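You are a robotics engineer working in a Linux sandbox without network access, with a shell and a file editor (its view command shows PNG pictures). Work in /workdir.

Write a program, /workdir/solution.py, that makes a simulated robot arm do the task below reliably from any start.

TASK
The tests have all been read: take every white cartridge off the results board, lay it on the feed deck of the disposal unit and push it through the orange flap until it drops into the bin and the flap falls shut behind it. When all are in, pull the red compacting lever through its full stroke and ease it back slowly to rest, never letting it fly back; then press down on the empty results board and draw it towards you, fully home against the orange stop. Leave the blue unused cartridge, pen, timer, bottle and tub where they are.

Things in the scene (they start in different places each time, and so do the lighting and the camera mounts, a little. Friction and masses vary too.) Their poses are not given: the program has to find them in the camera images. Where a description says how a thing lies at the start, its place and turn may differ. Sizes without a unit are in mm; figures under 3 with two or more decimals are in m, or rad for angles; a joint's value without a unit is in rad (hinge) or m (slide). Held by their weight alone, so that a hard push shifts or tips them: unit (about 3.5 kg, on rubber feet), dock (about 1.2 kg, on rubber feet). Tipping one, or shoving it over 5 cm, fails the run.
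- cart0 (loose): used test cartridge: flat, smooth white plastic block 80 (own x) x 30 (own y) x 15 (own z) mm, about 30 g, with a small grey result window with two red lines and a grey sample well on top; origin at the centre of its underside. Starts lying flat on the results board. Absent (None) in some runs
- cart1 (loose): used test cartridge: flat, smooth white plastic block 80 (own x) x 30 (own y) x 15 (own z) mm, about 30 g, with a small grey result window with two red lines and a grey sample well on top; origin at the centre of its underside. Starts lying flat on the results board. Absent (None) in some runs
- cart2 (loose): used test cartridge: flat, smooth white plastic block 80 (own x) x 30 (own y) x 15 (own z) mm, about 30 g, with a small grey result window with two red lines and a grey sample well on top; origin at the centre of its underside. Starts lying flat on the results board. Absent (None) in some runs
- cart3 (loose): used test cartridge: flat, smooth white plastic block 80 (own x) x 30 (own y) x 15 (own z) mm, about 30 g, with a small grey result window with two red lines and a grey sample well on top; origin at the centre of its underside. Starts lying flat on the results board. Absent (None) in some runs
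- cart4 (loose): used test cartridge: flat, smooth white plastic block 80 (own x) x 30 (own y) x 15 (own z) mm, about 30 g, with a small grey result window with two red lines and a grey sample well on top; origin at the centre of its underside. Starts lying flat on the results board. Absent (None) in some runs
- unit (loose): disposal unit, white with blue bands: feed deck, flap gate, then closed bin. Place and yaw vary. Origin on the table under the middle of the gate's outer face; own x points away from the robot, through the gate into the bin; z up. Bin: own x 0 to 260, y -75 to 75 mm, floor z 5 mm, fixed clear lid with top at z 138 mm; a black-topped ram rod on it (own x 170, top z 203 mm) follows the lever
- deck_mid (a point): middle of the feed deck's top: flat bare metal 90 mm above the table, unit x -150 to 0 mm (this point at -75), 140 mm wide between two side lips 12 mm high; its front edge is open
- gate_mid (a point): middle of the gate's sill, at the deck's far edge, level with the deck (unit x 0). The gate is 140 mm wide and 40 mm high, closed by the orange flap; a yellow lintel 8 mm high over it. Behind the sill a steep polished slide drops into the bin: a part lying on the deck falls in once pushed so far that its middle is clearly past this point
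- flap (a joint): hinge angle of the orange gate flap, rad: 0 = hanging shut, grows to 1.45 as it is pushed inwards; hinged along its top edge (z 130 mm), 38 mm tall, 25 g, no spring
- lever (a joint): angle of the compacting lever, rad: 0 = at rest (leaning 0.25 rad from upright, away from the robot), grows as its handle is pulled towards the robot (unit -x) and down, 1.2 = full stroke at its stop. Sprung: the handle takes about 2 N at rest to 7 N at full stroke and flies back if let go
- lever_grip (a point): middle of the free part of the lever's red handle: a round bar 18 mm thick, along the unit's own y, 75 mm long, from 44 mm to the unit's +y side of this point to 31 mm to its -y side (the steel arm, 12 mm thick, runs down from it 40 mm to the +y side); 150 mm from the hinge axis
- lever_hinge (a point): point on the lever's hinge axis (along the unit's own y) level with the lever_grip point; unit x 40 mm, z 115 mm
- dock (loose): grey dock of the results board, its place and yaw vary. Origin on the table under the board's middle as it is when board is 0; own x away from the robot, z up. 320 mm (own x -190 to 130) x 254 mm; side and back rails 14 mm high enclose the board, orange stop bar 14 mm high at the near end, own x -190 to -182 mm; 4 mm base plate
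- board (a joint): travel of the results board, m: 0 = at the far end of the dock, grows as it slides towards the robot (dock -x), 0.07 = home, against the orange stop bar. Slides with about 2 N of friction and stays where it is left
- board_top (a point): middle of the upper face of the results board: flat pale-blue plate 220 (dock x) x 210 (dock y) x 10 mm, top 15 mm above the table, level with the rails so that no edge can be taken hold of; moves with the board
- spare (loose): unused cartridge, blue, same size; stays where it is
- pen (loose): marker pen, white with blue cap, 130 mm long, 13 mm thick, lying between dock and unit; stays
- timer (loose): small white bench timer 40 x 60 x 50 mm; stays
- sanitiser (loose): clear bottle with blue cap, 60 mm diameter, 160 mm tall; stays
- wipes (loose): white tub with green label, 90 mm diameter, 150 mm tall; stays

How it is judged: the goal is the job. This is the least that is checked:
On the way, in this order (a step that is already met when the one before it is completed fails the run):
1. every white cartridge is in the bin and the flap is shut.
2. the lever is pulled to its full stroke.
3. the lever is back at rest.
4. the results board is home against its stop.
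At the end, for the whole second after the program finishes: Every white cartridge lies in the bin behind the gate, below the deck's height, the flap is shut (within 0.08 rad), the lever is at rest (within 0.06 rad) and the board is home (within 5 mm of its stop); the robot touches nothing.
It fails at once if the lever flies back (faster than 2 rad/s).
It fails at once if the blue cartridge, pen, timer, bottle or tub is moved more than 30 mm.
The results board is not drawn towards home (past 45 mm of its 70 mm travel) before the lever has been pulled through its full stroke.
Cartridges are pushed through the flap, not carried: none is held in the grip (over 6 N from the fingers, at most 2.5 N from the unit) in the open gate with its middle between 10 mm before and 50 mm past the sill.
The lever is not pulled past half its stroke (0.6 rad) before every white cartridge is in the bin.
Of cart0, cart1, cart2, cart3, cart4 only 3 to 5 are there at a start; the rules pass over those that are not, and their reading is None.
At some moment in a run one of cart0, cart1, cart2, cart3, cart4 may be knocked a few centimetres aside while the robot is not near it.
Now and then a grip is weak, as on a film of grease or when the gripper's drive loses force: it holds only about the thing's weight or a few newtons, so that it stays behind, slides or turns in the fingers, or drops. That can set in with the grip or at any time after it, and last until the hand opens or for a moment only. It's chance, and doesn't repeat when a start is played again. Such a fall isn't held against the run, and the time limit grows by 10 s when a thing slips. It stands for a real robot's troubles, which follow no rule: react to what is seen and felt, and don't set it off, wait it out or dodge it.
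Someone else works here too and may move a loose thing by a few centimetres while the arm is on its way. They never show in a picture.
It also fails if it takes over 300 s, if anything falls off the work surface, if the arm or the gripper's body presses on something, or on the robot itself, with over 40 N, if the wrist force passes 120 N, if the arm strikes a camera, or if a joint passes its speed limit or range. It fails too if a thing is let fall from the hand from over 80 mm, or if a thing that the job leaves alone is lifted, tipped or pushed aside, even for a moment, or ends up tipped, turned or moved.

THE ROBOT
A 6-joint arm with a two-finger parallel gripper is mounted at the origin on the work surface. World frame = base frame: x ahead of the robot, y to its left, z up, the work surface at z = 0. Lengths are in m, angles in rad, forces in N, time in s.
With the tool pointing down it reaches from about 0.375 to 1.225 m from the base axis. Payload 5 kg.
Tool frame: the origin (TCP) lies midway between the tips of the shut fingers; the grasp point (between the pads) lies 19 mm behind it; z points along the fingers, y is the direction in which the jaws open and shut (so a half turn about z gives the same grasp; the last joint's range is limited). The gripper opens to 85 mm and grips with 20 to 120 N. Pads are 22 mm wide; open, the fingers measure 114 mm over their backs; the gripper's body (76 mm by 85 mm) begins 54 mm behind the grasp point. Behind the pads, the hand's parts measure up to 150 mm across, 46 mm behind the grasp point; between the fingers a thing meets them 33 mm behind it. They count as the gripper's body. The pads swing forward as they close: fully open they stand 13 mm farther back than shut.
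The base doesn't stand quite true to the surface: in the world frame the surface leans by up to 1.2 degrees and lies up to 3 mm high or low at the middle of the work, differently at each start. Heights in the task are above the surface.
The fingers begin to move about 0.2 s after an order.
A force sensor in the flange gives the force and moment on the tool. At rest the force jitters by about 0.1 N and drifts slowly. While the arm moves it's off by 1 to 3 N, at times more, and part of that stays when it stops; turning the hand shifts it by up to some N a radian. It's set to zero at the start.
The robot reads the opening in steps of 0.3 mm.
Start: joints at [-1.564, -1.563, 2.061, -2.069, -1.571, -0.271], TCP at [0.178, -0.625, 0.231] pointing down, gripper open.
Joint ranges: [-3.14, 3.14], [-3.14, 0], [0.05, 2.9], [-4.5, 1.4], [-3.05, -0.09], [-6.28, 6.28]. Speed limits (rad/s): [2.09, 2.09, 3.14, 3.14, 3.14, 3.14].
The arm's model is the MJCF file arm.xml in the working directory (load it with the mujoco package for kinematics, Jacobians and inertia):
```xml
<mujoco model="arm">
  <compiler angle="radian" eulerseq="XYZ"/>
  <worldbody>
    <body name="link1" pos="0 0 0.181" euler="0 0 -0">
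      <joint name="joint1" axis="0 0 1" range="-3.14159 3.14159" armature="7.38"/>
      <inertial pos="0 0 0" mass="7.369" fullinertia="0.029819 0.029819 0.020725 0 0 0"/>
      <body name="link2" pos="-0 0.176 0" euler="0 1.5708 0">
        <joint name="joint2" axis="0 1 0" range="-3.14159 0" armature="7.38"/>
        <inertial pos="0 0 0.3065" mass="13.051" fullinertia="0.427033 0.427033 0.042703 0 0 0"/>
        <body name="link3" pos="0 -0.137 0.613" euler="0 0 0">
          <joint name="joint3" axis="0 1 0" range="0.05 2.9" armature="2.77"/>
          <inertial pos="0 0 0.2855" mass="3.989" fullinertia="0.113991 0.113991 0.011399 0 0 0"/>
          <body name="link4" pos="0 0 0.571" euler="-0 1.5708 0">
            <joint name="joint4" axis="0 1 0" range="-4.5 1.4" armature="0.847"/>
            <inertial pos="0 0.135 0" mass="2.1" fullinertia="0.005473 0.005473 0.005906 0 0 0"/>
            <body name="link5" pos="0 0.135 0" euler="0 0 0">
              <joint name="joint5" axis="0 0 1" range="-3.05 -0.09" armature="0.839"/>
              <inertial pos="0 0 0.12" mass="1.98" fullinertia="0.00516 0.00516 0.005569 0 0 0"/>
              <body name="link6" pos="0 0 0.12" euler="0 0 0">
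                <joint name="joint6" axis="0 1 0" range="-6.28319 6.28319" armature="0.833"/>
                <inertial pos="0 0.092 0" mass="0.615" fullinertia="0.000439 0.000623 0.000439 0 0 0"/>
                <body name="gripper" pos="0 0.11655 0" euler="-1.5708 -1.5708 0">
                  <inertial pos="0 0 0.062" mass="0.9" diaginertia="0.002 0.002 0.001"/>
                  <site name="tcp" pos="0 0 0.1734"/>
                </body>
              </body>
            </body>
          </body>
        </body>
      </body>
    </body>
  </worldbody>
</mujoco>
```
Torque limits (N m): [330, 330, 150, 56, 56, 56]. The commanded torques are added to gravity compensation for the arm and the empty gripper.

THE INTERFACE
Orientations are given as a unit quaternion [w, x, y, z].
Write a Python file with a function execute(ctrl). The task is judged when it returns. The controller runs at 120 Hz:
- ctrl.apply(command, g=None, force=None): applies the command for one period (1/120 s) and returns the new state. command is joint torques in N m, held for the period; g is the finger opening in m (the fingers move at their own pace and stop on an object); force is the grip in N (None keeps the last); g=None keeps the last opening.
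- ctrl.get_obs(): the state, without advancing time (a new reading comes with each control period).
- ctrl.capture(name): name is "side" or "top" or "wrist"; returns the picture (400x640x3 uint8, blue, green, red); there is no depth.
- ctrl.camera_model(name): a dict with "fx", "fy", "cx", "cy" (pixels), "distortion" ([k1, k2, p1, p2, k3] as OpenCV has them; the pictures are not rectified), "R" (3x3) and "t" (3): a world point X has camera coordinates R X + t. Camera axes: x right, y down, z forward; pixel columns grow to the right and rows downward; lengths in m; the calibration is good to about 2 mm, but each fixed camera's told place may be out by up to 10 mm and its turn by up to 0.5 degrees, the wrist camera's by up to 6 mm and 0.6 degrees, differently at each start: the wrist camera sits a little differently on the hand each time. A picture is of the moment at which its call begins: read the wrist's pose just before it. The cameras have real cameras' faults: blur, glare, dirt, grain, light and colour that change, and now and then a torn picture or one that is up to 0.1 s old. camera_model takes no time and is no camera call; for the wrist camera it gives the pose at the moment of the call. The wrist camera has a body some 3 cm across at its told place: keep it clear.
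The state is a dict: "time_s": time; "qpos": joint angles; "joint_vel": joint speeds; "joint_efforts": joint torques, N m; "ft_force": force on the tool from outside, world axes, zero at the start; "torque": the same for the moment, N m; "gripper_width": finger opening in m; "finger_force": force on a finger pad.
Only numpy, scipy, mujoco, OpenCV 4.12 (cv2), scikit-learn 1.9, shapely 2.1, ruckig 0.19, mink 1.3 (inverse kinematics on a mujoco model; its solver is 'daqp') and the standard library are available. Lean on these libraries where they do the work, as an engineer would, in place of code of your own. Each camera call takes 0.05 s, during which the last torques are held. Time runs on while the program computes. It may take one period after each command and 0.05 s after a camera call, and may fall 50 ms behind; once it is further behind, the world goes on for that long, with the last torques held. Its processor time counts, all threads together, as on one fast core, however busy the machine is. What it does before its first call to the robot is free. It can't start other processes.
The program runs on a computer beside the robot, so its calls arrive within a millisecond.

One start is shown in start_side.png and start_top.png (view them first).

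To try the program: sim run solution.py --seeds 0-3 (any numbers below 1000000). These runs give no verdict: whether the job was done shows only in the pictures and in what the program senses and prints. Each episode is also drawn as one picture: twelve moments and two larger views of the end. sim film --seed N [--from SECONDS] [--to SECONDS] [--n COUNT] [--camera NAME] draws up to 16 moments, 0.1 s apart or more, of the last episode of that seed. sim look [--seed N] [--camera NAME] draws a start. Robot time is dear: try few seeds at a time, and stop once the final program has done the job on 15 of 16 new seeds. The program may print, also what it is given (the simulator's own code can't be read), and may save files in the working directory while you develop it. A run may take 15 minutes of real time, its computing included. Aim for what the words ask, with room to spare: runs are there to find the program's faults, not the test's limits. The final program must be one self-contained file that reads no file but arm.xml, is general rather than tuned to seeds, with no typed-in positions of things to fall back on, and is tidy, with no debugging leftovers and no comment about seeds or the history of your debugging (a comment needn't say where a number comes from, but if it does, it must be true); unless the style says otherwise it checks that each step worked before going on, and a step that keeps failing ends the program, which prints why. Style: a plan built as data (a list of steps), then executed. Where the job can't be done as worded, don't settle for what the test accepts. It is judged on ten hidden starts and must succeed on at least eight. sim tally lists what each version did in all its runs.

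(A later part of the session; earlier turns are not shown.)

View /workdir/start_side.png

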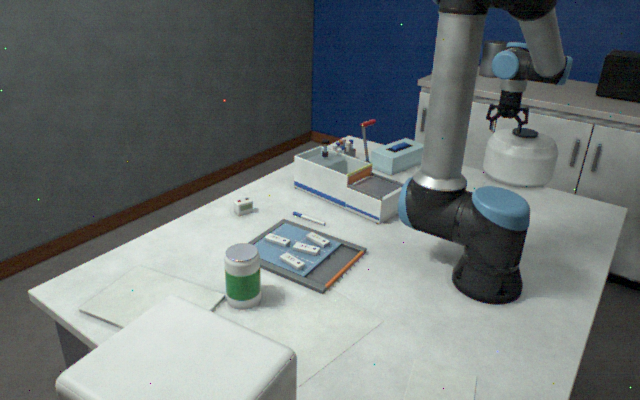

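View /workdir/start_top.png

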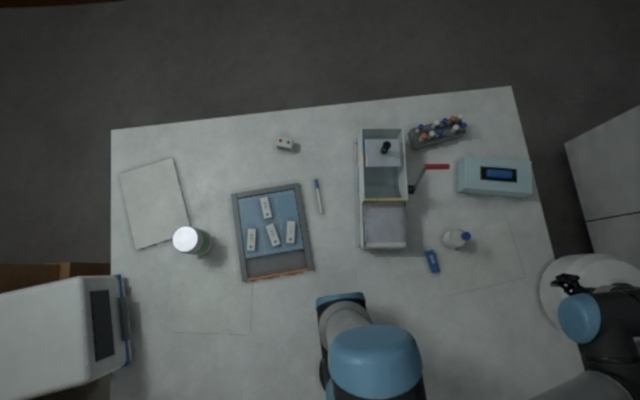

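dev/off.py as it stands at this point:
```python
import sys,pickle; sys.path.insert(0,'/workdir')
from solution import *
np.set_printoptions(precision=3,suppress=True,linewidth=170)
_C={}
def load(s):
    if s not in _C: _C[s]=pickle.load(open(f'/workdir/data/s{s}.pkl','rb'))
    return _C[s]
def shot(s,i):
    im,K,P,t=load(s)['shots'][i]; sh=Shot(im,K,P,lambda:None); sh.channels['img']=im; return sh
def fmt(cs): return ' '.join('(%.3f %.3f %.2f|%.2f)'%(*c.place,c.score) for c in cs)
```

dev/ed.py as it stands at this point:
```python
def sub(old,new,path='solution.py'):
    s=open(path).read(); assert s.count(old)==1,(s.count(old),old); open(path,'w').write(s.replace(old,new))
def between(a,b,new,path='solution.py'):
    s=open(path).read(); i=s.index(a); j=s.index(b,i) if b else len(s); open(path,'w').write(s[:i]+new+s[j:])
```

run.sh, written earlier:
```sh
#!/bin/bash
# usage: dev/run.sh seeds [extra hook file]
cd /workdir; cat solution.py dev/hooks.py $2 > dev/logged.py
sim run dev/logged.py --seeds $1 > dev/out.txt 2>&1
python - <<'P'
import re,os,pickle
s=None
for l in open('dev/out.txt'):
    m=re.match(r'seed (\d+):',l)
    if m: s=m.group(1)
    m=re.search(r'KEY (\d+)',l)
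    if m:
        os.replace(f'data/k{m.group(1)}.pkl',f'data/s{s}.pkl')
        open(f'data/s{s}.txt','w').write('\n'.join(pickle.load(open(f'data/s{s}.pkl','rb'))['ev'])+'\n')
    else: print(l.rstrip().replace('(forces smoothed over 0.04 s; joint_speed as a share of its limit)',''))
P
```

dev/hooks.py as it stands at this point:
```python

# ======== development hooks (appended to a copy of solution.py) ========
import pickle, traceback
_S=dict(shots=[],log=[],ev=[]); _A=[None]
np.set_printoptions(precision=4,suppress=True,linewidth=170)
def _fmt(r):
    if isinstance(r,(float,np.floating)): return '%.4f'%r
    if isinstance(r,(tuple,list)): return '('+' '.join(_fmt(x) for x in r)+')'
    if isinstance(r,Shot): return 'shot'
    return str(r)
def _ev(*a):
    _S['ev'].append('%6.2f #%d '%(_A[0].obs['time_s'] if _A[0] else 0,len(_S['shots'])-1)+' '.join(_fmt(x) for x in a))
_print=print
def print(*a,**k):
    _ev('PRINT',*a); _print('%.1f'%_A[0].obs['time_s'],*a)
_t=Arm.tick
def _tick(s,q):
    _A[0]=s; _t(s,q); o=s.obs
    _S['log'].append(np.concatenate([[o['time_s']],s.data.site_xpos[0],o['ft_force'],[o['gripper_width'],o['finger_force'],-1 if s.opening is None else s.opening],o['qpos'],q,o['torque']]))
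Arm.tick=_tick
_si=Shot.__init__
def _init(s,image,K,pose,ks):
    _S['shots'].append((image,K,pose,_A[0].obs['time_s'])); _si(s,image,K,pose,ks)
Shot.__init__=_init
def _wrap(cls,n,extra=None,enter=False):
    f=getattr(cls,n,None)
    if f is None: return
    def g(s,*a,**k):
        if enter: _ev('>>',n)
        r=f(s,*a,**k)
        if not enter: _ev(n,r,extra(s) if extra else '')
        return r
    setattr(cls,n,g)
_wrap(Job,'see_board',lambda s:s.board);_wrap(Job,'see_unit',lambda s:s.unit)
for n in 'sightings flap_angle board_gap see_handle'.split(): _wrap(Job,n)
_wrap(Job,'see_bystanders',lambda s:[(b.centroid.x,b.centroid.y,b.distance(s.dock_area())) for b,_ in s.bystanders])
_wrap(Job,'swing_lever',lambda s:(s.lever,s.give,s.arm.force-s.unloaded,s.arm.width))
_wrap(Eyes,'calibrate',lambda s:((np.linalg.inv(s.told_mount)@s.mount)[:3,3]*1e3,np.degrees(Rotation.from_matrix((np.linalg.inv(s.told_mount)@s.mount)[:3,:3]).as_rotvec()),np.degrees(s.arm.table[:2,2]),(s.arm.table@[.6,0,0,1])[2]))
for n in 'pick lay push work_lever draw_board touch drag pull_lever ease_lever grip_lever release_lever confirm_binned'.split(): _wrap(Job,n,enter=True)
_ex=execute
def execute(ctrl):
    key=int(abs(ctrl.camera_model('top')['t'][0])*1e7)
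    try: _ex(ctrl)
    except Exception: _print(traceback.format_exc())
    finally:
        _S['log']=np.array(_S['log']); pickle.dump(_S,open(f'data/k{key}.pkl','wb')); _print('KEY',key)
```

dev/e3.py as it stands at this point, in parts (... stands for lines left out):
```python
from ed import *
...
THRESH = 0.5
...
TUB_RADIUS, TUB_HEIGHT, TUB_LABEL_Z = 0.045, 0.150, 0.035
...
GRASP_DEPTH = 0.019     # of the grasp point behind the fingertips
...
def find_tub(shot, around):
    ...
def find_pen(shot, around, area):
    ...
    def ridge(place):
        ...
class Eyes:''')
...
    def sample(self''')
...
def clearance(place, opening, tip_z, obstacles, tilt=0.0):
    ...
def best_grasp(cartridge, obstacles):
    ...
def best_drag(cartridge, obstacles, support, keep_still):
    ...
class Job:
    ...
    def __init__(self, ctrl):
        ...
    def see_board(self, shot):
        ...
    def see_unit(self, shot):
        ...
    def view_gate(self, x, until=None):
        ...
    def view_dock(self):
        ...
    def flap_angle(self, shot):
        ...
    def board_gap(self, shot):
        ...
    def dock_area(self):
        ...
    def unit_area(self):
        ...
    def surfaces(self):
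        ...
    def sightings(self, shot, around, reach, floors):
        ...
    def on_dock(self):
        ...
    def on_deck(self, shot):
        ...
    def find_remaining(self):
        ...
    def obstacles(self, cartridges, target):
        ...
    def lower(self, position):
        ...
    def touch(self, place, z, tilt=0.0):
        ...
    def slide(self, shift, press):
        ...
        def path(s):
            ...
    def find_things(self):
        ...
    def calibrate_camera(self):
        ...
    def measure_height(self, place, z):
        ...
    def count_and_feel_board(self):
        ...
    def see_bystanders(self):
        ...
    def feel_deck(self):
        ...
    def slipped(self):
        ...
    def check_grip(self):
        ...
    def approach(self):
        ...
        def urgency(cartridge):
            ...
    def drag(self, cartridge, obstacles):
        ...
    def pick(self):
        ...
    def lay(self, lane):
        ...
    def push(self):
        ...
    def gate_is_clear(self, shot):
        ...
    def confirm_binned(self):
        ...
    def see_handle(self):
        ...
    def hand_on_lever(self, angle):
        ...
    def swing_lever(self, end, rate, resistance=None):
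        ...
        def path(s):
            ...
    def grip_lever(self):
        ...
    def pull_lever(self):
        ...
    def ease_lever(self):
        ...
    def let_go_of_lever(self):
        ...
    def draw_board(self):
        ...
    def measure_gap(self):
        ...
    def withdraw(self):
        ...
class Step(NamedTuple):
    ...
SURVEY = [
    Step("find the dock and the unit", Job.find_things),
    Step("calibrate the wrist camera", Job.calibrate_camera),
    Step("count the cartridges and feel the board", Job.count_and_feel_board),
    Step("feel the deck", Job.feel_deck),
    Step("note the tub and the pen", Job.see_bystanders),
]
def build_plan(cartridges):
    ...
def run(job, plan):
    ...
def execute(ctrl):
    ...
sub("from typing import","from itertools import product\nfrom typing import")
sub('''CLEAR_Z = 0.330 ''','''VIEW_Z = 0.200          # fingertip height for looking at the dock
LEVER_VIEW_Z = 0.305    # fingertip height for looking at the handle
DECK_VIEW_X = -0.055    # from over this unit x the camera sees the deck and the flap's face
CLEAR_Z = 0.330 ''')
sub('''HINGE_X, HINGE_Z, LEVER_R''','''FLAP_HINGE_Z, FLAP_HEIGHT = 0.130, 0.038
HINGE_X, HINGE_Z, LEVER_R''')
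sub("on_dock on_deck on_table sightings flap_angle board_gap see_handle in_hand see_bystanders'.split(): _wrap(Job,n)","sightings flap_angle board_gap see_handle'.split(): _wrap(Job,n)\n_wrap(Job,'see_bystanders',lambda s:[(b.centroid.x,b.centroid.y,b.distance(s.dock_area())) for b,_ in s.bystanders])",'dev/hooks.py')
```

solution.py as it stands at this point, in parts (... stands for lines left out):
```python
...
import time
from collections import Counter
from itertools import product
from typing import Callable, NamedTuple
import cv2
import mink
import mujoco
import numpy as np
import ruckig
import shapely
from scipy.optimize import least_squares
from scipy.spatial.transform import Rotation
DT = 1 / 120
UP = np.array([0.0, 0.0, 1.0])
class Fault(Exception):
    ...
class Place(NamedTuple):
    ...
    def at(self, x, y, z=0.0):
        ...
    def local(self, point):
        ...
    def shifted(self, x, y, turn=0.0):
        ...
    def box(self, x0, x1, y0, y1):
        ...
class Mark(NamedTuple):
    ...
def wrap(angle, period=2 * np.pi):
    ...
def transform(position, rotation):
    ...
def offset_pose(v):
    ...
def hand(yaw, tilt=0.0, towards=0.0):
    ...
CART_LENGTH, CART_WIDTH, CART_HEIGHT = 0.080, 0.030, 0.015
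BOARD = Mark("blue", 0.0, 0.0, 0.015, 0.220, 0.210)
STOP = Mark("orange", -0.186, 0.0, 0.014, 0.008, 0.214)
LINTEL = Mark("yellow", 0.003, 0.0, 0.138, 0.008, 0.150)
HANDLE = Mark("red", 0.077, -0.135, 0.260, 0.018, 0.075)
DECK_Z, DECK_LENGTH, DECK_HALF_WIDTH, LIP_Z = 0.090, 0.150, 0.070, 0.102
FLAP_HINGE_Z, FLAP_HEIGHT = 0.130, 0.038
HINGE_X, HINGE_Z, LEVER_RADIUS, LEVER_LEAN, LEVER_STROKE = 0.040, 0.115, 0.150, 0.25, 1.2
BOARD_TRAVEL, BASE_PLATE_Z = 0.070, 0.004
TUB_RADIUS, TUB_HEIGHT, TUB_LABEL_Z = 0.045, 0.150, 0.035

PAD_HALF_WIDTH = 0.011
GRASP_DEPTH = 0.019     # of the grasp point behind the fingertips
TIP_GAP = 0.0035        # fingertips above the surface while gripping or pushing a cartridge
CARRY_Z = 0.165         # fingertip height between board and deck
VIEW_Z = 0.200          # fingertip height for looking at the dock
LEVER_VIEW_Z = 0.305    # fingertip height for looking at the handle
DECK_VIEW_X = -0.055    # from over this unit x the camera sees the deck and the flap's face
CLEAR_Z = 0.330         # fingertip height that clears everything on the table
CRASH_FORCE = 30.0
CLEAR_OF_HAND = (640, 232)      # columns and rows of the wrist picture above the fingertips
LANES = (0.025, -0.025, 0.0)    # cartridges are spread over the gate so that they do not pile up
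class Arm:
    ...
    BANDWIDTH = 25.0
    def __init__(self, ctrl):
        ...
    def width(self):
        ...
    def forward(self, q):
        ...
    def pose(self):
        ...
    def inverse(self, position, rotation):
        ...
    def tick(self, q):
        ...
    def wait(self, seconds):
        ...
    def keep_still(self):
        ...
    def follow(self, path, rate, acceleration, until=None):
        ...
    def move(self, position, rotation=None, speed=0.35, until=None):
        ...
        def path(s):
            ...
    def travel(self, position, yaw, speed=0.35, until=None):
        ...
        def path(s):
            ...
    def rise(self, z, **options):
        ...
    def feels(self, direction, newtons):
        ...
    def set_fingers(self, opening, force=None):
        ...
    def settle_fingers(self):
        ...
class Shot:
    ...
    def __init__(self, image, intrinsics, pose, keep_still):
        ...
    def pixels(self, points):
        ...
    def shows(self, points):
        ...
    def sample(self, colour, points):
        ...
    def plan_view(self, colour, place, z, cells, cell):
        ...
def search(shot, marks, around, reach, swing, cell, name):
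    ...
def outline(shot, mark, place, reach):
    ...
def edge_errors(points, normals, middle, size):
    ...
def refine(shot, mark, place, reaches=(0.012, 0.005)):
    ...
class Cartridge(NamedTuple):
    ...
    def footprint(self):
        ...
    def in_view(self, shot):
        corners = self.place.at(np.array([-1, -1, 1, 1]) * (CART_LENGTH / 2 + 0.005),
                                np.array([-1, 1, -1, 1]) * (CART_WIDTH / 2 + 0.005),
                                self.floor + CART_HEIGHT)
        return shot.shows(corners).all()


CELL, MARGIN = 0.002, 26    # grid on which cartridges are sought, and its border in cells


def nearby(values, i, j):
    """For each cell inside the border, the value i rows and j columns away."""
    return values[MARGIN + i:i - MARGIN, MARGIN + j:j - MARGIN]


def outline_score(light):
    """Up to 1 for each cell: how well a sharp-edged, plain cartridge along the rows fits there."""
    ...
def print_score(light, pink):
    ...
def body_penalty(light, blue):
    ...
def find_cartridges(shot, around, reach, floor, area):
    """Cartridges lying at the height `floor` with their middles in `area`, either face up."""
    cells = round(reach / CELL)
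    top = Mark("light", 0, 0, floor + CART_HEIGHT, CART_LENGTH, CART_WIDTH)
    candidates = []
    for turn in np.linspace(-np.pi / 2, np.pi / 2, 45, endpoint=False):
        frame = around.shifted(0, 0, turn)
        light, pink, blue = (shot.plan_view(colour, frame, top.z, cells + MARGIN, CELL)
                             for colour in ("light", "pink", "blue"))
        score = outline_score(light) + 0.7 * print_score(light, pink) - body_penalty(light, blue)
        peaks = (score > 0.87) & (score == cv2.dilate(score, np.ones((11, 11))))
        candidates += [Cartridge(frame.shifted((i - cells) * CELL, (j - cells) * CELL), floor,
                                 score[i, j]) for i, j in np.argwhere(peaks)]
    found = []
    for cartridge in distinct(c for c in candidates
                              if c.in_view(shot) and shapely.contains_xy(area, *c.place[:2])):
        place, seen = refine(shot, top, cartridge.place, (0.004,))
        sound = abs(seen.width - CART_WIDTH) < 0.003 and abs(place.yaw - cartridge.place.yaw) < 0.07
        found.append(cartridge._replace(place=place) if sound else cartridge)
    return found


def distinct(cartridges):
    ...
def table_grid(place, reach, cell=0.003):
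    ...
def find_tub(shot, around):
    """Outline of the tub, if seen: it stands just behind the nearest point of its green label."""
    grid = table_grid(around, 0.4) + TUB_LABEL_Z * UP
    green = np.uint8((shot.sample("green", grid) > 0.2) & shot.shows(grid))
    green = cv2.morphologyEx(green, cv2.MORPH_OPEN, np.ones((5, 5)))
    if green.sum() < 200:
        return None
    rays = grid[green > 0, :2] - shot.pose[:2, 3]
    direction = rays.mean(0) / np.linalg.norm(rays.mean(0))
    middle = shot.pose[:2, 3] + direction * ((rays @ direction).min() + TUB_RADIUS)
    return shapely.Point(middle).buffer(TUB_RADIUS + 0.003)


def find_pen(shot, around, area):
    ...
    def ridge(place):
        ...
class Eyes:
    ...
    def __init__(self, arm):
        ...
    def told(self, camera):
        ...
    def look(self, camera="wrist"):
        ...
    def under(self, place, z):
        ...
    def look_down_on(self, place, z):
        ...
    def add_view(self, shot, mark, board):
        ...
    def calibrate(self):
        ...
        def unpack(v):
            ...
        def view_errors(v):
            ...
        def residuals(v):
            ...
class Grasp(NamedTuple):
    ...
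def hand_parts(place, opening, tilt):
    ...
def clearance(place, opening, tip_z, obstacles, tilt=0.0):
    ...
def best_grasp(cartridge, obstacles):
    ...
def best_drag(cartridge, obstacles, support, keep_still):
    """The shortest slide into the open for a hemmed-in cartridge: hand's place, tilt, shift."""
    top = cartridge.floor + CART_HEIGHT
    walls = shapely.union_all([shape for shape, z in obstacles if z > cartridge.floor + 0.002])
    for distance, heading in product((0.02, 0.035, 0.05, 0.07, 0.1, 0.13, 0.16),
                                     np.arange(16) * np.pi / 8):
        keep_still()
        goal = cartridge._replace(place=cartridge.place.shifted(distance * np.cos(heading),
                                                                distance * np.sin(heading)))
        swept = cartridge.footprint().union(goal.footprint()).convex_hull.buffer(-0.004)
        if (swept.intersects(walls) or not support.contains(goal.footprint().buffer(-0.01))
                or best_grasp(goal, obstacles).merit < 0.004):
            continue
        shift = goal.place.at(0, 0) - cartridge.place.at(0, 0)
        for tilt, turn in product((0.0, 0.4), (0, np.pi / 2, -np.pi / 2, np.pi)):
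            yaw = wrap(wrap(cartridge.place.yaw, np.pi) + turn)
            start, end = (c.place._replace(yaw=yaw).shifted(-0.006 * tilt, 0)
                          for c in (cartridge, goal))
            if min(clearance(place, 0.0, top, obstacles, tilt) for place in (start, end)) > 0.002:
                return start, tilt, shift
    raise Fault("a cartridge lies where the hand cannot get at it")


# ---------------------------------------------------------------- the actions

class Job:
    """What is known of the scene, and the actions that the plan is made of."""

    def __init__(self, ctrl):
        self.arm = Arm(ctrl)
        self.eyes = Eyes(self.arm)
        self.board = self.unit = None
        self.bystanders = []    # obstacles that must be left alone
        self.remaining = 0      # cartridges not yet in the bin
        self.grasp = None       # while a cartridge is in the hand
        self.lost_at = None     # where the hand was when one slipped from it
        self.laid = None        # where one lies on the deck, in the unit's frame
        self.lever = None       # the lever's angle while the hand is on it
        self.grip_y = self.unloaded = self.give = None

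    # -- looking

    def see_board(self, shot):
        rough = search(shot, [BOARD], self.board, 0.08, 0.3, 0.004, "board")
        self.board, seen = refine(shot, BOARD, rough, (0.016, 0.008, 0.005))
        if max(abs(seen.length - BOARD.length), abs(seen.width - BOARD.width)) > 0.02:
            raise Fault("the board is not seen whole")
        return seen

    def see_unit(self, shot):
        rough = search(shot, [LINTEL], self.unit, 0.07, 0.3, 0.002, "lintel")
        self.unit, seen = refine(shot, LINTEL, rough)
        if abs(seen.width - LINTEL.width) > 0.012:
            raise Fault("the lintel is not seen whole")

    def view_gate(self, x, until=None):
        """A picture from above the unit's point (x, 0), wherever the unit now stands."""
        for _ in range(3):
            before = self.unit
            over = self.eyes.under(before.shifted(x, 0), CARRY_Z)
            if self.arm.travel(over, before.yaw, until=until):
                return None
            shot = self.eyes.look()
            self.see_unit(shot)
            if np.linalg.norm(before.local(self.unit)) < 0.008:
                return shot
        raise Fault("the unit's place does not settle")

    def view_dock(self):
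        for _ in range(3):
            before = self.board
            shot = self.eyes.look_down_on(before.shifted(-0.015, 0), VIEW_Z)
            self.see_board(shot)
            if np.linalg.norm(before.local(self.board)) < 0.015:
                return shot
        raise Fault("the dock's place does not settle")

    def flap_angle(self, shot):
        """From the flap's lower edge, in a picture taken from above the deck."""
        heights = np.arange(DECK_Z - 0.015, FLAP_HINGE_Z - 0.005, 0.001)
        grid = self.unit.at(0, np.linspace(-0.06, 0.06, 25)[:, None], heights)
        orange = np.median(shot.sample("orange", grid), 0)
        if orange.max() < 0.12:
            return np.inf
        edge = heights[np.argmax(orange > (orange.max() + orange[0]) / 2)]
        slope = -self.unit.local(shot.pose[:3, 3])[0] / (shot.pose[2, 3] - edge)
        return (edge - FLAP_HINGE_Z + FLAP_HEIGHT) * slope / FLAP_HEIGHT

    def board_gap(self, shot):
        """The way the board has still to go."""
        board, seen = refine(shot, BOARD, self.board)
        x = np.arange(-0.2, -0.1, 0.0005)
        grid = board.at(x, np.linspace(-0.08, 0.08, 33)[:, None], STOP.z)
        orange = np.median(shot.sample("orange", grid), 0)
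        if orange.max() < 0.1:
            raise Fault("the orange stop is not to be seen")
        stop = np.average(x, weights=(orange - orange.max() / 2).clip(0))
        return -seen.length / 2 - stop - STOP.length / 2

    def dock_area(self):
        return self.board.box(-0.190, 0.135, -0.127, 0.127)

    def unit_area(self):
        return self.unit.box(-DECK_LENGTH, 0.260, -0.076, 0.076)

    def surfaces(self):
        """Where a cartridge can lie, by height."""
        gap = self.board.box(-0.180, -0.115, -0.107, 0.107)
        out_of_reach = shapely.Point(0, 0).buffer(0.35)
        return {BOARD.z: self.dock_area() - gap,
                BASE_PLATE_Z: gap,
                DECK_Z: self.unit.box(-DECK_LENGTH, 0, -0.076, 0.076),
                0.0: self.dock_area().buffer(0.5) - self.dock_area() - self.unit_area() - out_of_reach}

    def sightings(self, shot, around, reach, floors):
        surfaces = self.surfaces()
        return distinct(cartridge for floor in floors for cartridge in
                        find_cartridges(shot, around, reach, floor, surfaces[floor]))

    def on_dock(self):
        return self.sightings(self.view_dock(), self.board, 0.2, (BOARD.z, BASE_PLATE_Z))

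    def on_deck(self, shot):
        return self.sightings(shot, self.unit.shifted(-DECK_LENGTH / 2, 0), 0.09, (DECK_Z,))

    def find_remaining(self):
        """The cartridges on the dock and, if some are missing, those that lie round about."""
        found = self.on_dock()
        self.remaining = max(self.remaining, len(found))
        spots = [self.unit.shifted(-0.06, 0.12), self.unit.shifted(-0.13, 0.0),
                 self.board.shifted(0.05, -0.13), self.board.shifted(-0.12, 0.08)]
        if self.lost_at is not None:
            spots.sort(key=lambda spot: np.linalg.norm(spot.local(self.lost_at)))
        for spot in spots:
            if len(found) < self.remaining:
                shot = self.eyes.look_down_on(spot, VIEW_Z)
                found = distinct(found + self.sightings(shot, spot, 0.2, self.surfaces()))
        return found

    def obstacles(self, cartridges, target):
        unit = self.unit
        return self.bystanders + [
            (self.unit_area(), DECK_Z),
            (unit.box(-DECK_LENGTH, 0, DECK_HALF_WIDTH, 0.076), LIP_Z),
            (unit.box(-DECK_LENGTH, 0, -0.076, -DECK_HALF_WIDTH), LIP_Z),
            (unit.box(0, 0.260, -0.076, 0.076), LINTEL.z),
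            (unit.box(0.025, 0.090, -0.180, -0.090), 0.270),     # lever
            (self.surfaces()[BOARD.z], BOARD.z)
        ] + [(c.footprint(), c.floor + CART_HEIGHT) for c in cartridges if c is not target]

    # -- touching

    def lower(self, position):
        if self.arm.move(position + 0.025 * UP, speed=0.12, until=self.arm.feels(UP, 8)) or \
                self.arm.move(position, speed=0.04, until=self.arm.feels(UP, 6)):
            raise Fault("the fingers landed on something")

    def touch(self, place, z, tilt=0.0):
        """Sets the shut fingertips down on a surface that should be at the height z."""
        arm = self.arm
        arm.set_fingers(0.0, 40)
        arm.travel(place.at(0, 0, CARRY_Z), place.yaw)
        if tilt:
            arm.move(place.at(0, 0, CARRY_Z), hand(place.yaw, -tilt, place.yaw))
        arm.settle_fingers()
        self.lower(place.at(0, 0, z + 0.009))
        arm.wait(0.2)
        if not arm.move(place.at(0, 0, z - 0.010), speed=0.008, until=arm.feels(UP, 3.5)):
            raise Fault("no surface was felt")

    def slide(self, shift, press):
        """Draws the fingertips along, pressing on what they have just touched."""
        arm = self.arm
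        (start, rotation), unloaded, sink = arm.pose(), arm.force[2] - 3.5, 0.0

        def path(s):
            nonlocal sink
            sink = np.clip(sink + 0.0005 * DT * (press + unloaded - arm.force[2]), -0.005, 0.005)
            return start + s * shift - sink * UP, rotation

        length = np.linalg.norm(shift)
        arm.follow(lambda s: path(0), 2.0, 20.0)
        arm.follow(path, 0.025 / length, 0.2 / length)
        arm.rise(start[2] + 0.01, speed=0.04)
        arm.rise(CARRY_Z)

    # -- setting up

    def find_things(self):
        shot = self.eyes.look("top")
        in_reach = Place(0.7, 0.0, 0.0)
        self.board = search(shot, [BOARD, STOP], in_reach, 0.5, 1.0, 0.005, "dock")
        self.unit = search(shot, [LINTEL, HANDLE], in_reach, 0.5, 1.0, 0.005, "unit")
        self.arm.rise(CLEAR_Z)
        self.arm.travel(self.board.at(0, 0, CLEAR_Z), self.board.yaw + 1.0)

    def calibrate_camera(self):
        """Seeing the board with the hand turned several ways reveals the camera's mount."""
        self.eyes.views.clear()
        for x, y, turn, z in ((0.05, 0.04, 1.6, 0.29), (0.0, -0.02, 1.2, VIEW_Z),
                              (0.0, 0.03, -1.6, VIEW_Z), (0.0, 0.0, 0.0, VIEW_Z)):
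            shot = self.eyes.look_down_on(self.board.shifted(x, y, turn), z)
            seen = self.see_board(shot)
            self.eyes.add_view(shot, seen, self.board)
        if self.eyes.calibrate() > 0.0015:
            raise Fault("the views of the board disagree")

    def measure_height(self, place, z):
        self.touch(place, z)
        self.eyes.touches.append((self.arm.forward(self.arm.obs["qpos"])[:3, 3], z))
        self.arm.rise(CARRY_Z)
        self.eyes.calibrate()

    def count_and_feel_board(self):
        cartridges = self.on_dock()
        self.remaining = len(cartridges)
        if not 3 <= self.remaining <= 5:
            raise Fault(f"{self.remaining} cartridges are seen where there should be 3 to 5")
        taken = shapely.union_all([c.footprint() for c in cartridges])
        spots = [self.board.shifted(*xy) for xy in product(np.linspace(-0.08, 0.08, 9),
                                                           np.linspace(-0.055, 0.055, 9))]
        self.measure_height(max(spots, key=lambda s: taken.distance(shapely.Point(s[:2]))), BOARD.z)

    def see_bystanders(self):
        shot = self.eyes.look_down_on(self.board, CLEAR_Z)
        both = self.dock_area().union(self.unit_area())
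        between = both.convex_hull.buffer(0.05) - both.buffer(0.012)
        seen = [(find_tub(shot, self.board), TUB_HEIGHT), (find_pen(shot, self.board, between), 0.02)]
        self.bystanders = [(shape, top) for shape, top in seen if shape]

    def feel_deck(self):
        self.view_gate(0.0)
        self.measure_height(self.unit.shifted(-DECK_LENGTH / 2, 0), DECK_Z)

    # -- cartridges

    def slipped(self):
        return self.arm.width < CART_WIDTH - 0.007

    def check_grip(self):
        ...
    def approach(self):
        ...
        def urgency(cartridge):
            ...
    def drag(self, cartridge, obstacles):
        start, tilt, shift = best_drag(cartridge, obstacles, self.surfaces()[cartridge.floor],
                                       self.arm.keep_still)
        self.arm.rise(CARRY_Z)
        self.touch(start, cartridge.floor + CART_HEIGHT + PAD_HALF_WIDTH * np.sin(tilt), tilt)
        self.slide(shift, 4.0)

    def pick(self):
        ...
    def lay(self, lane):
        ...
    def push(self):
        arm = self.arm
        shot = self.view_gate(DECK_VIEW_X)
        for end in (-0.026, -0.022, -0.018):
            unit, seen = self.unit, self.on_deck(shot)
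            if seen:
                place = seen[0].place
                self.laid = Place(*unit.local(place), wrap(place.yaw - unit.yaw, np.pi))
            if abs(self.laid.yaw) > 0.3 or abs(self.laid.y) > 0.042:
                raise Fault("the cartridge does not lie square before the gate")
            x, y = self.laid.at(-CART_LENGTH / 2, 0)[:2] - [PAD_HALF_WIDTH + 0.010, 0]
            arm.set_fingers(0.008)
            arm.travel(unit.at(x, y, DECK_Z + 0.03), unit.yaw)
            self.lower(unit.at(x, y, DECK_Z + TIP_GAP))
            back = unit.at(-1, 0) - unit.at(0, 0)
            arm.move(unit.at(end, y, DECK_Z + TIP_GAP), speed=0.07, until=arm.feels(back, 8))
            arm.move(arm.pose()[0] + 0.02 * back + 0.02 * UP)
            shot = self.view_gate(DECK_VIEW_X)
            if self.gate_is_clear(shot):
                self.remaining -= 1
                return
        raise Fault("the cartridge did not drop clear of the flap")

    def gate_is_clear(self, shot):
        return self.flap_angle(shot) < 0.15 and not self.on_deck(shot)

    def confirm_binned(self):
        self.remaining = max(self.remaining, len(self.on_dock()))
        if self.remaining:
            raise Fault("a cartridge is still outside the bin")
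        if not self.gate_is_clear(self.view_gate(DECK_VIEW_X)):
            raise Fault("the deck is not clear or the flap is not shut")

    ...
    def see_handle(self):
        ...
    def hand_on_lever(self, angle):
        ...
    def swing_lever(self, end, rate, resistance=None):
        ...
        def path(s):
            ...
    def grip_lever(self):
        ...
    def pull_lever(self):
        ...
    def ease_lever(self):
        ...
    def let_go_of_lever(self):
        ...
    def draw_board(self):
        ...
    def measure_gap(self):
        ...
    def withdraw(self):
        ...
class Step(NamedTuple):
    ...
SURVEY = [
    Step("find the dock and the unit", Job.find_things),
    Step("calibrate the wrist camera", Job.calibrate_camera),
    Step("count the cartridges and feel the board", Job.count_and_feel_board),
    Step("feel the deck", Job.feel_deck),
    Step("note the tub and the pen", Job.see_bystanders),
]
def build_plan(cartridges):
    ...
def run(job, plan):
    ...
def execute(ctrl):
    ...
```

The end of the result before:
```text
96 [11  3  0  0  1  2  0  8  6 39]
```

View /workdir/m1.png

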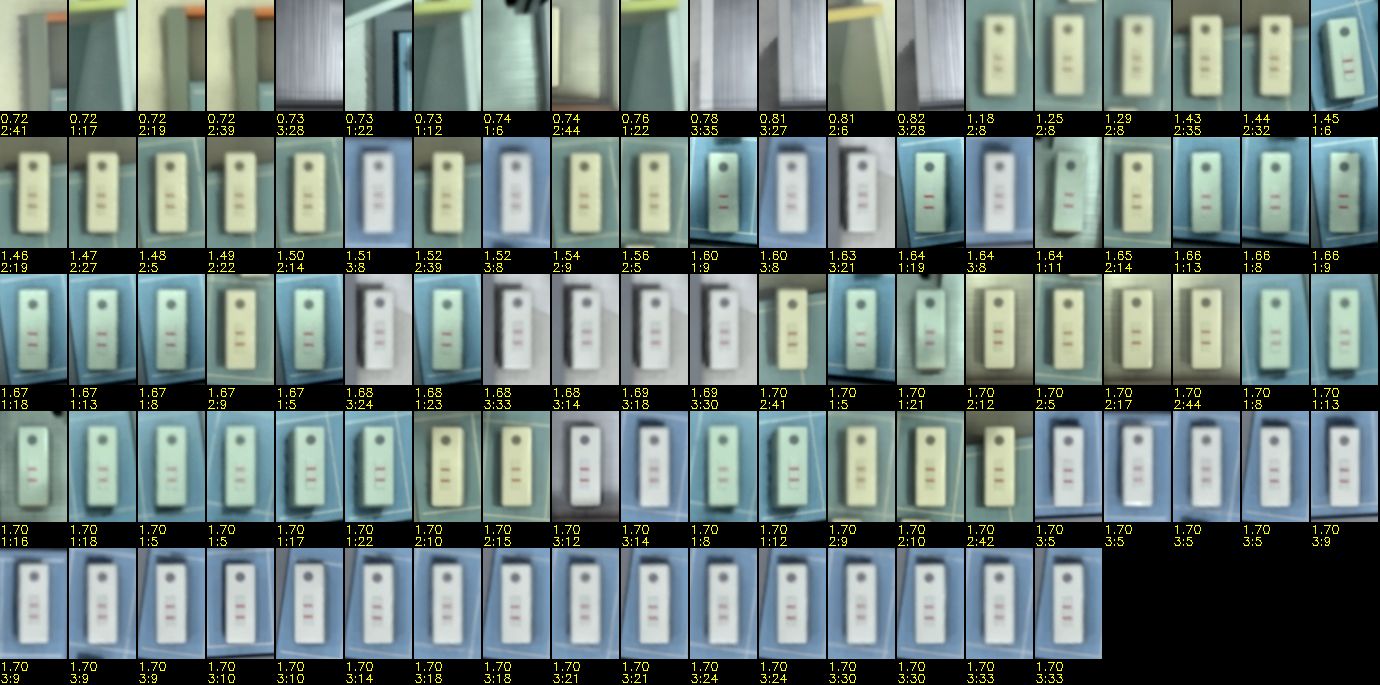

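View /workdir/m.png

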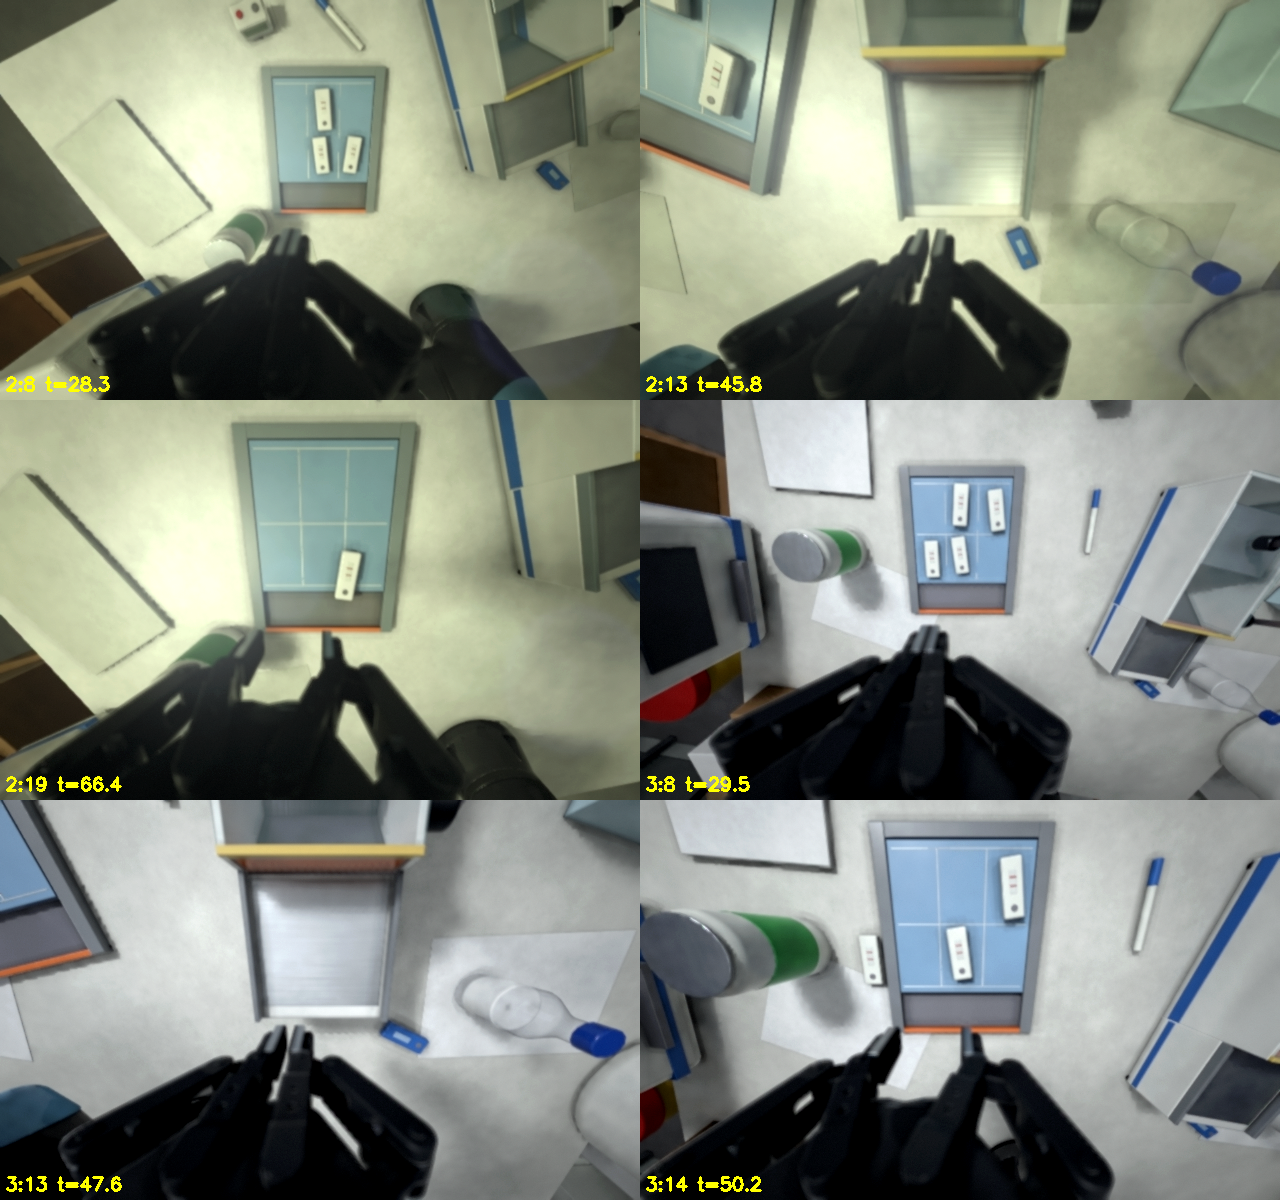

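```bash
cd /workdir; cat > dev/t4.py <<'E'
from off import *
import re
I=[]
for a in sys.argv[1:]:
    s,i=a.split(':'); i=int(i)
    ev=load(s)['ev']; g=lambda k:[(int(re.search(r'#(\d+)',e).group(1)),Place(*map(float,e[e.rindex('(')+1:e.rindex(')')].split()))) for e in ev if k in e]
    last=lambda L,i:([p for k,p in L if k<=i] or [L[0][1]])[-1]
    b,u=last(g('see_board'),i),last(g('see_unit'),i); sh=shot(s,i)
    both=b.box(-.19,.135,-.127,.127).union(u.box(-.15,.26,-.076,.076))
    tub=find_tub(sh,b); pen=find_pen(sh,b,both.convex_hull.buffer(.05)-both.buffer(.012))
    j=Job.__new__(Job); j.board=b
    print(a,tub and tub.centroid,pen and pen.centroid,j.board_gap(sh))
    im=sh.channels['img']; im=np.clip(im*(215/np.percentile(im,90)),0,255).astype(np.uint8)
    for shp,zs in ((tub,(0,.15)),(pen,(.01,)),(b.box(-.19,.135,-.127,.127),(.014,)),(u.box(-.15,.26,-.076,.076),(0,))):
        for z in zs if shp else ():
            P=np.array(shp.exterior.coords); cv2.polylines(im,[np.int32(16*sh.pixels(np.c_[P,np.full(len(P),z)]))],True,(0,0,255),1,cv2.LINE_AA,4)
    I.append(im[:260])
if len(I)%2: I.append(I[0]*0)
cv2.imwrite('m.png',np.vstack([np.hstack(I[k:k+2]) for k in range(0,len(I),2)]))
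E
python dev/t4.py 2:8 3:8 3:14 1:8
```

View /workdir/m.png

```text
2:8 None POINT (0.7845080387766266 0.0609536088147204) 0.06703211810532425
3:8 POINT (0.406374128302262 0.5382745559210836) POINT (0.6147090964802226 0.0234226534108497) 0.06495402460431045
3:14 POINT (0.4068962649702486 0.5361165847541115) POINT (0.6150882723352714 0.023667896434116) 0.06377221656134911
1:8 POINT (0.5036517366966071 0.4735292056405268) POINT (0.6618761040508153 -0.2146471859754805) 0.06123544142411855
```

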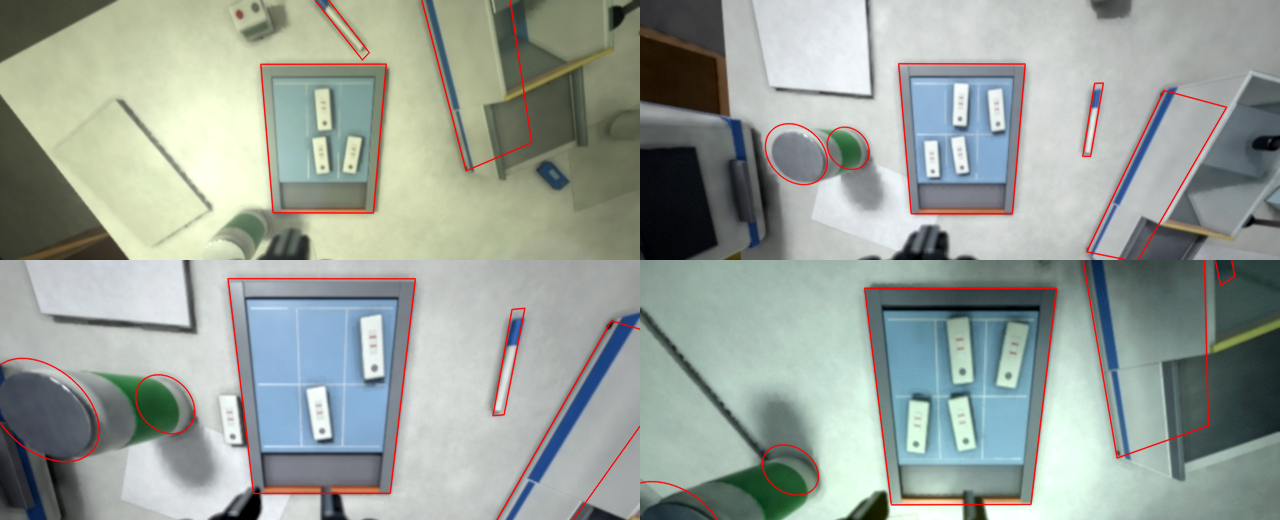

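```bash
cd /workdir; cat > dev/e6.py <<'E'
from ed import *
sub('score > 0.87','score > PLAIN_SCORE')
sub('''its border in cells
''','''its border in cells
PLAIN_SCORE = 0.9           # least score of a cartridge; a face-down one scores at most 1
PRINTED_SCORE = 1.05        # above this its print has been seen too
''')
sub('0.045, 0.150, 0.035','0.045, 0.150, 0.040')
between('''    green = np.uint8(''','''    direction = rays''','''    green = np.uint8((shot.sample("green", grid) > 0.13) & shot.shows(grid))
    count, blobs = cv2.connectedComponents(cv2.morphologyEx(green, cv2.MORPH_OPEN, np.ones((5, 5))))
    if count == 1:
        return None
    rays = grid[blobs == 1 + np.bincount(blobs.ravel())[1:].argmax(), :2] - shot.pose[:2, 3]
''')
sub('TUB_RADIUS + 0.003','TUB_RADIUS + 0.005')
between('''        shot = self.eyes.look_down_on(self.board, CLEAR_Z)''','''    # -- cartridges''','''        shot = self.eyes.look_down_on(self.board.shifted(-0.03, 0), 0.40)
        self.see_board(shot)
        self.board_travel = BOARD_TRAVEL - self.board_gap(shot)
        between = self.unit.box(-0.2, 0.35, 0.09, 0.35) - self.dock_area().buffer(0.012)
        seen = [(find_tub(shot, self.board), TUB_HEIGHT), (find_pen(shot, self.board, between), 0.02)]
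        self.bystanders = [(shape, top) for shape, top in seen if shape]

    def feel_deck(self):
        self.view_gate(0.0)
        self.measure_height(self.unit.shifted(-DECK_LENGTH / 2, 0), DECK_Z)
        self.flap_shut = self.flap_angle(self.view_gate(DECK_VIEW_X))
        if abs(self.flap_shut) > 0.2:
            raise Fault("the shut flap is not to be seen")

''')
sub('''        self.bystanders = []  ''','''        self.board_travel = 0.0
        self.flap_shut = 0.0    # what flap_angle reads for the shut flap
        self.bystanders = []  ''')
sub('return self.board.box(-0.190, 0.135, -0.127, 0.127)','return self.board.shifted(self.board_travel, 0).box(-0.190, 0.130, -0.127, 0.127)')
sub('self.board.box(-0.180, -0.115, -0.107, 0.107)','self.board.box(self.board_travel - 0.182, -BOARD.length / 2, -0.107, 0.107)')
between('''    def on_dock(self)''','''    def on_deck''','''    def on_dock(self, shot):
        found = self.sightings(shot, self.board, 0.2, (BOARD.z, BASE_PLATE_Z))
        self.remaining = max(self.remaining, sum(c.score > PRINTED_SCORE for c in found))
        return found

''')
between('''        found = self.on_dock()''','''    def obstacles''','''        shot = self.view_dock()
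        found = self.on_dock(shot)
        if len(found) < self.remaining:
            found = distinct(found + self.sightings(shot, self.board, 0.24, (0.0,)))
        spots = [self.board.shifted(-0.12, 0.05), self.board.shifted(0.14, 0.0),
                 self.unit.shifted(-0.07, 0.12), self.unit.shifted(-0.11, 0.0)]
        if self.lost_at is not None:
            spots.sort(key=lambda spot: np.linalg.norm(spot.local(self.lost_at)))
        for spot in spots:
            if len(found) < self.remaining:
                shot = self.eyes.look_down_on(spot, VIEW_Z)
                found = distinct(found + self.sightings(shot, spot, 0.2, self.surfaces()))
        return found[:self.remaining]

''')
sub('''        cartridges = self.on_dock()
''','''        cartridges = self.sightings(self.view_dock(), self.board, 0.2, (BOARD.z,))
''')
sub('''        self.remaining = max(self.remaining, len(self.on_dock()))
        if self.remaining:
''','''        shot = self.view_dock()
        found = self.sightings(shot, self.board, 0.24, (BOARD.z, BASE_PLATE_Z, 0.0))
        self.remaining = max(self.remaining, sum(c.score > PRINTED_SCORE for c in found))
        if self.remaining:
''')
sub('''        return self.flap_angle(shot) < 0.15 and not self.on_deck(shot)
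''','''        return (self.flap_angle(shot) < self.flap_shut + 0.05
                and not any(c.score > least_score for c in self.on_deck(shot)))
''')
sub('def gate_is_clear(self, shot):','def gate_is_clear(self, shot, least_score=PRINTED_SCORE):')
sub('''            if self.gate_is_clear(shot):''','''            face_down = seen and seen[0].score < PRINTED_SCORE
            if self.gate_is_clear(shot, PLAIN_SCORE if face_down else PRINTED_SCORE):''')
sub('self.lower(place.at(0, 0, z + 0.009))','self.lower(place.at(0, 0, z + doubt))')
sub('def touch(self, place, z, tilt=0.0):','def touch(self, place, z, tilt=0.0, doubt=0.009):')
sub('place.at(0, 0, z - 0.010), speed=0.008','place.at(0, 0, z - doubt), speed=0.008')
sub('np.sin(tilt), tilt)','np.sin(tilt), tilt, 0.014)')
between("_wrap(Job,'see_bystanders'","_wrap(Job,'swing",'''def _wf(n,fm):
    f=globals()[n]
    def g(*a,**k):
        r=f(*a,**k); _ev(n,fm(r)); return r
    globals()[n]=g
for n in ('find_tub','find_pen'): _wf(n,lambda r:r and (r.centroid.x,r.centroid.y))
_wf('best_drag',lambda r:r)
''','dev/hooks.py')
E
python dev/e6.py; time dev/run.sh 2-3; cut -c1-220 data/s3.txt | grep -v -E "see_unit|see_board"
```

```text
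seed 2: ran (32.58 s)
  peaks : {'wrist_N': 6.82, 'joint_speed': 0.49}; upsets: ['unit was moved 19 mm at 20.1 s']
  printed:
    4.6 done: find the dock and the unit
    12.3 done: calibrate the wrist camera
    19.0 done: count the cartridges and feel the board
    27.6 done: feel the deck
    29.9 failed: note the tub and the pen: the orange stop is not to be seen
    30.4 failed: note the tub and the pen: the orange stop is not to be seen
    31.0 failed: note the tub and the pen: the orange stop is not to be seen
    31.0 giving up: 'note the tub and the pen' failed 3 times: the orange stop is not to be seen
seed 3: ran (250.04 s, 0.2 s of it while the program computed)
  peaks : {'wrist_N': 21.93, 'joint_speed': 0.53}; upsets: ['unit was moved 25 mm at 20.1 s', 'cart4 knocked at 37.6 s']
  printed:
    4.8 done: find the dock and the unit
    12.4 done: calibrate the wrist camera
    19.4 done: count the cartridges and feel the board
    28.1 done: feel the deck
    30.5 done: note the tub and the pen
    37.8 done: pick cartridge 1
    42.7 done: lay cartridge 1 on the deck
    49.1 done: push cartridge 1 through the flap
    64.9 failed: pick cartridge 2: the cartridge was hemmed in and had to be slid aside
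    74.3 done: pick cartridge 2
    79.4 done: lay cartridge 2 on the deck
    85.6 done: push cartridge 2 through the flap
    93.5 done: pick cartridge 3
    98.1 done: lay cartridge 3 on the deck
    104.3 done: push cartridge 3 through the flap
    112.3 done: pick cartridge 4
    117.0 done: lay cartridge 4 on the deck
    123.3 done: push cartridge 4 through the flap
    129.1 done: confirm that all are in the bin
    135.9 done: grip the lever
    141.2 done: pull the lever to its stop
    150.1 done: ease the lever back to rest
    185.2 failed: draw the board home: the board is still 3 mm from its stop
    216.8 failed: draw the board home: the board is still 3 mm from its stop
    248.4 failed: draw the board home: the board is still 3 mm from its stop
    248.4 giving up: 'draw the board home' failed 3 times: the board is still 3 mm from its stop
seed 2 drawn, picture: /workdir/pics/film_10_2.png
seed 3 drawn, picture: /workdir/pics/film_10_3.png
2 run
  4.77 #0 PRINT done: find the dock and the unit
 12.38 #4 calibrate 0.0004 ([-0.8292 -0.2066 -0.4816] [ 0.1572  0.1479 -0.0088] [-0.722  -0.0291] 0.0008)
 12.38 #4 PRINT done: calibrate the wrist camera
 13.59 #5 sightings (((0.5636 0.3097 0.2242) 0.0150 1.7000) ((0.4414 0.3406 0.2942) 0.0150 1.7000) ((0.4661 0.2830 0.4165) 0.0150 1.7000) ((0.5744 0.2357 0.4191) 0.0150 1.7000)) 
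 13.59 #5 >> touch
 19.37 #5 calibrate 0.0004 ([-0.8374 -0.5821  0.9868] [ 0.1681  0.1516 -0.0107] [-0.7482 -0.0756] -0.0013)
 19.37 #5 PRINT done: count the cartridges and feel the board
 22.37 #7 >> touch
 27.03 #7 calibrate 0.0004 ([-0.6929 -0.2758  0.5201] [ 0.1889  0.1342 -0.0306] [-0.8182 -0.4021] -0.0025)
 28.08 #8 flap_angle 0.0857 
 28.08 #8 PRINT done: feel the deck
 30.46 #9 board_gap 0.0654 
 30.46 #9 find_tub (0.4069 0.5369)
 30.50 #9 find_pen (0.6114 0.0232)
 30.50 #9 PRINT done: note the tub and the pen
 30.50 #9 >> pick
 32.70 #10 sightings (((0.4419 0.3405 0.2922) 0.0150 1.7000) ((0.5642 0.3097 0.2291) 0.0150 1.7000) ((0.4662 0.2829 0.4162) 0.0150 1.7000) ((0.5751 0.2355 0.4200) 0.0150 1.7000)) 
 34.23 #11 sightings (((0.5652 0.3099 0.2239) 0.0150 1.7000) ((0.5761 0.2359 0.4185) 0.0150 1.7000)) 
 37.77 #11 PRINT done: pick cartridge 1
 37.77 #11 >> lay
 42.73 #12 PRINT done: lay cartridge 1 on the deck
 42.73 #12 >> push
 44.09 #13 sightings (((0.4028 -0.2200 0.0605) 0.0900 1.7000)) 
 48.95 #14 flap_angle 0.0862 
 49.14 #14 sightings () 
 49.14 #14 PRINT done: push cartridge 1 through the flap
 49.14 #14 >> pick
 52.10 #15 sightings (((0.4664 0.2832 0.4172) 0.0150 1.7000) ((0.5750 0.2359 0.4196) 0.0150 1.7000)) 
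 52.60 #15 sightings (((0.4155 0.4201 0.2810) 0.0000 1.6802)) 
 54.32 #16 sightings (((0.4157 0.4212 0.2731) 0.0000 1.6995)) 
 54.32 #16 >> drag
 54.55 #16 best_drag ((0.4157 0.4212 -1.2977) 0.0000 [-0.0496  0.006   0.    ])
 54.55 #16 >> touch
 64.90 #16 PRINT failed: pick cartridge 2: the cartridge was hemmed in and had to be slid aside
 65.07 #16 >> pick
 67.86 #17 sightings (((0.4665 0.2834 0.4165) 0.0150 1.7000) ((0.5752 0.2360 0.4164) 0.0150 1.7000)) 
 68.24 #17 sightings (((0.3670 0.4264 0.2647) 0.0000 1.6962)) 
 70.08 #18 sightings (((0.3659 0.4273 0.2698) 0.0000 1.6983)) 
 74.28 #18 PRINT done: pick cartridge 2
 74.28 #18 >> lay
 79.36 #19 PRINT done: lay cartridge 2 on the deck
 79.36 #19 >> push
 80.62 #20 sightings (((0.4004 -0.1949 0.0606) 0.0900 1.7000)) 
 85.40 #21 flap_angle 0.0866 
 85.58 #21 sightings () 
 85.58 #21 PRINT done: push cartridge 2 through the flap
 85.58 #21 >> pick
 88.54 #22 sightings (((0.4663 0.2831 0.4128) 0.0150 1.7000) ((0.5752 0.2357 0.4197) 0.0150 1.7000)) 
 89.92 #23 sightings (((0.4669 0.2831 0.4133) 0.0150 1.7000) ((0.5756 0.2357 0.4127) 0.0150 1.7000)) 
 93.45 #23 PRINT done: pick cartridge 3
 93.45 #23 >> lay
 98.12 #24 PRINT done: lay cartridge 3 on the deck
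 98.12 #24 >> push
 99.38 #25 sightings (((0.3995 -0.1704 0.0619) 0.0900 1.7000)) 
104.09 #26 flap_angle 0.0788 
104.28 #26 sightings () 
104.28 #26 PRINT done: push cartridge 3 through the flap
104.28 #26 >> pick
107.23 #27 sightings (((0.5754 0.2356 0.4179) 0.0150 1.7000)) 
108.72 #28 sightings (((0.5761 0.2354 0.4206) 0.0150 1.7000)) 
112.26 #28 PRINT done: pick cartridge 4
112.26 #28 >> lay
117.05 #29 PRINT done: lay cartridge 4 on the deck
117.05 #29 >> push
118.33 #30 sightings (((0.4022 -0.2197 0.0614) 0.0900 1.7000)) 
123.17 #31 flap_angle 0.0863 
123.33 #31 sightings () 
123.33 #31 PRINT done: push cartridge 4 through the flap
123.33 #31 >> confirm_binned
126.76 #32 sightings () 
128.97 #33 flap_angle 0.0786 
129.12 #33 sightings () 
129.12 #33 PRINT done: confirm that all are in the bin
129.12 #33 >> grip_lever
133.02 #35 see_handle [-0.0005  0.0028] 
135.88 #35 PRINT done: grip the lever
135.88 #35 >> pull_lever
139.04 #35 swing_lever False (1.1200 [ 0.0008  0.     -0.0045] [ 5.6109 -1.3651  5.4579] 0.0170)
140.90 #35 swing_lever True (1.2141 [ 0.0008  0.     -0.0049] [11.3358  1.7929 10.7213] 0.0170)
141.20 #35 PRINT done: pull the lever to its stop
141.20 #35 >> ease_lever
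144.86 #35 swing_lever False (0.0600 [ 0.0004  0.     -0.005 ] [-1.0118  1.3139  1.8155] 0.0170)
146.00 #35 swing_lever False (0.0000 [ 0.0003  0.     -0.0053] [-3.8684  1.0322  2.2178] 0.0170)
148.31 #36 see_handle [-0.0009  0.0028] 
150.12 #36 PRINT done: ease the lever back to rest
150.12 #36 >> draw_board
153.47 #38 board_gap 0.0659 
153.47 #38 >> touch
165.68 #40 board_gap 0.0027 
165.68 #40 >> touch
175.43 #42 board_gap 0.0027 
175.43 #42 >> touch
185.22 #44 board_gap 0.0027 
185.22 #44 PRINT failed: draw the board home: the board is still 3 mm from its stop
185.22 #44 >> draw_board
187.58 #46 board_gap 0.0029 
187.58 #46 >> touch
197.33 #48 board_gap 0.0027 
197.33 #48 >> touch
207.07 #50 board_gap 0.0028 
207.07 #50 >> touch
216.82 #52 board_gap 0.0030 
216.82 #52 PRINT failed: draw the board home: the board is still 3 mm from its stop
216.82 #52 >> draw_board
219.18 #54 board_gap 0.0030 
219.18 #54 >> touch
228.93 #56 board_gap 0.0029 
228.93 #56 >> touch
238.68 #58 board_gap 0.0030 
238.68 #58 >> touch
248.44 #60 board_gap 0.0030 
248.44 #60 PRINT failed: draw the board home: the board is still 3 mm from its stop
248.44 #60 PRINT giving up: 'draw the board home' failed 3 times: the board is still 3 mm from its stop

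real	6m28.416s
user	0m0.411s
sys	0m0.047s
```

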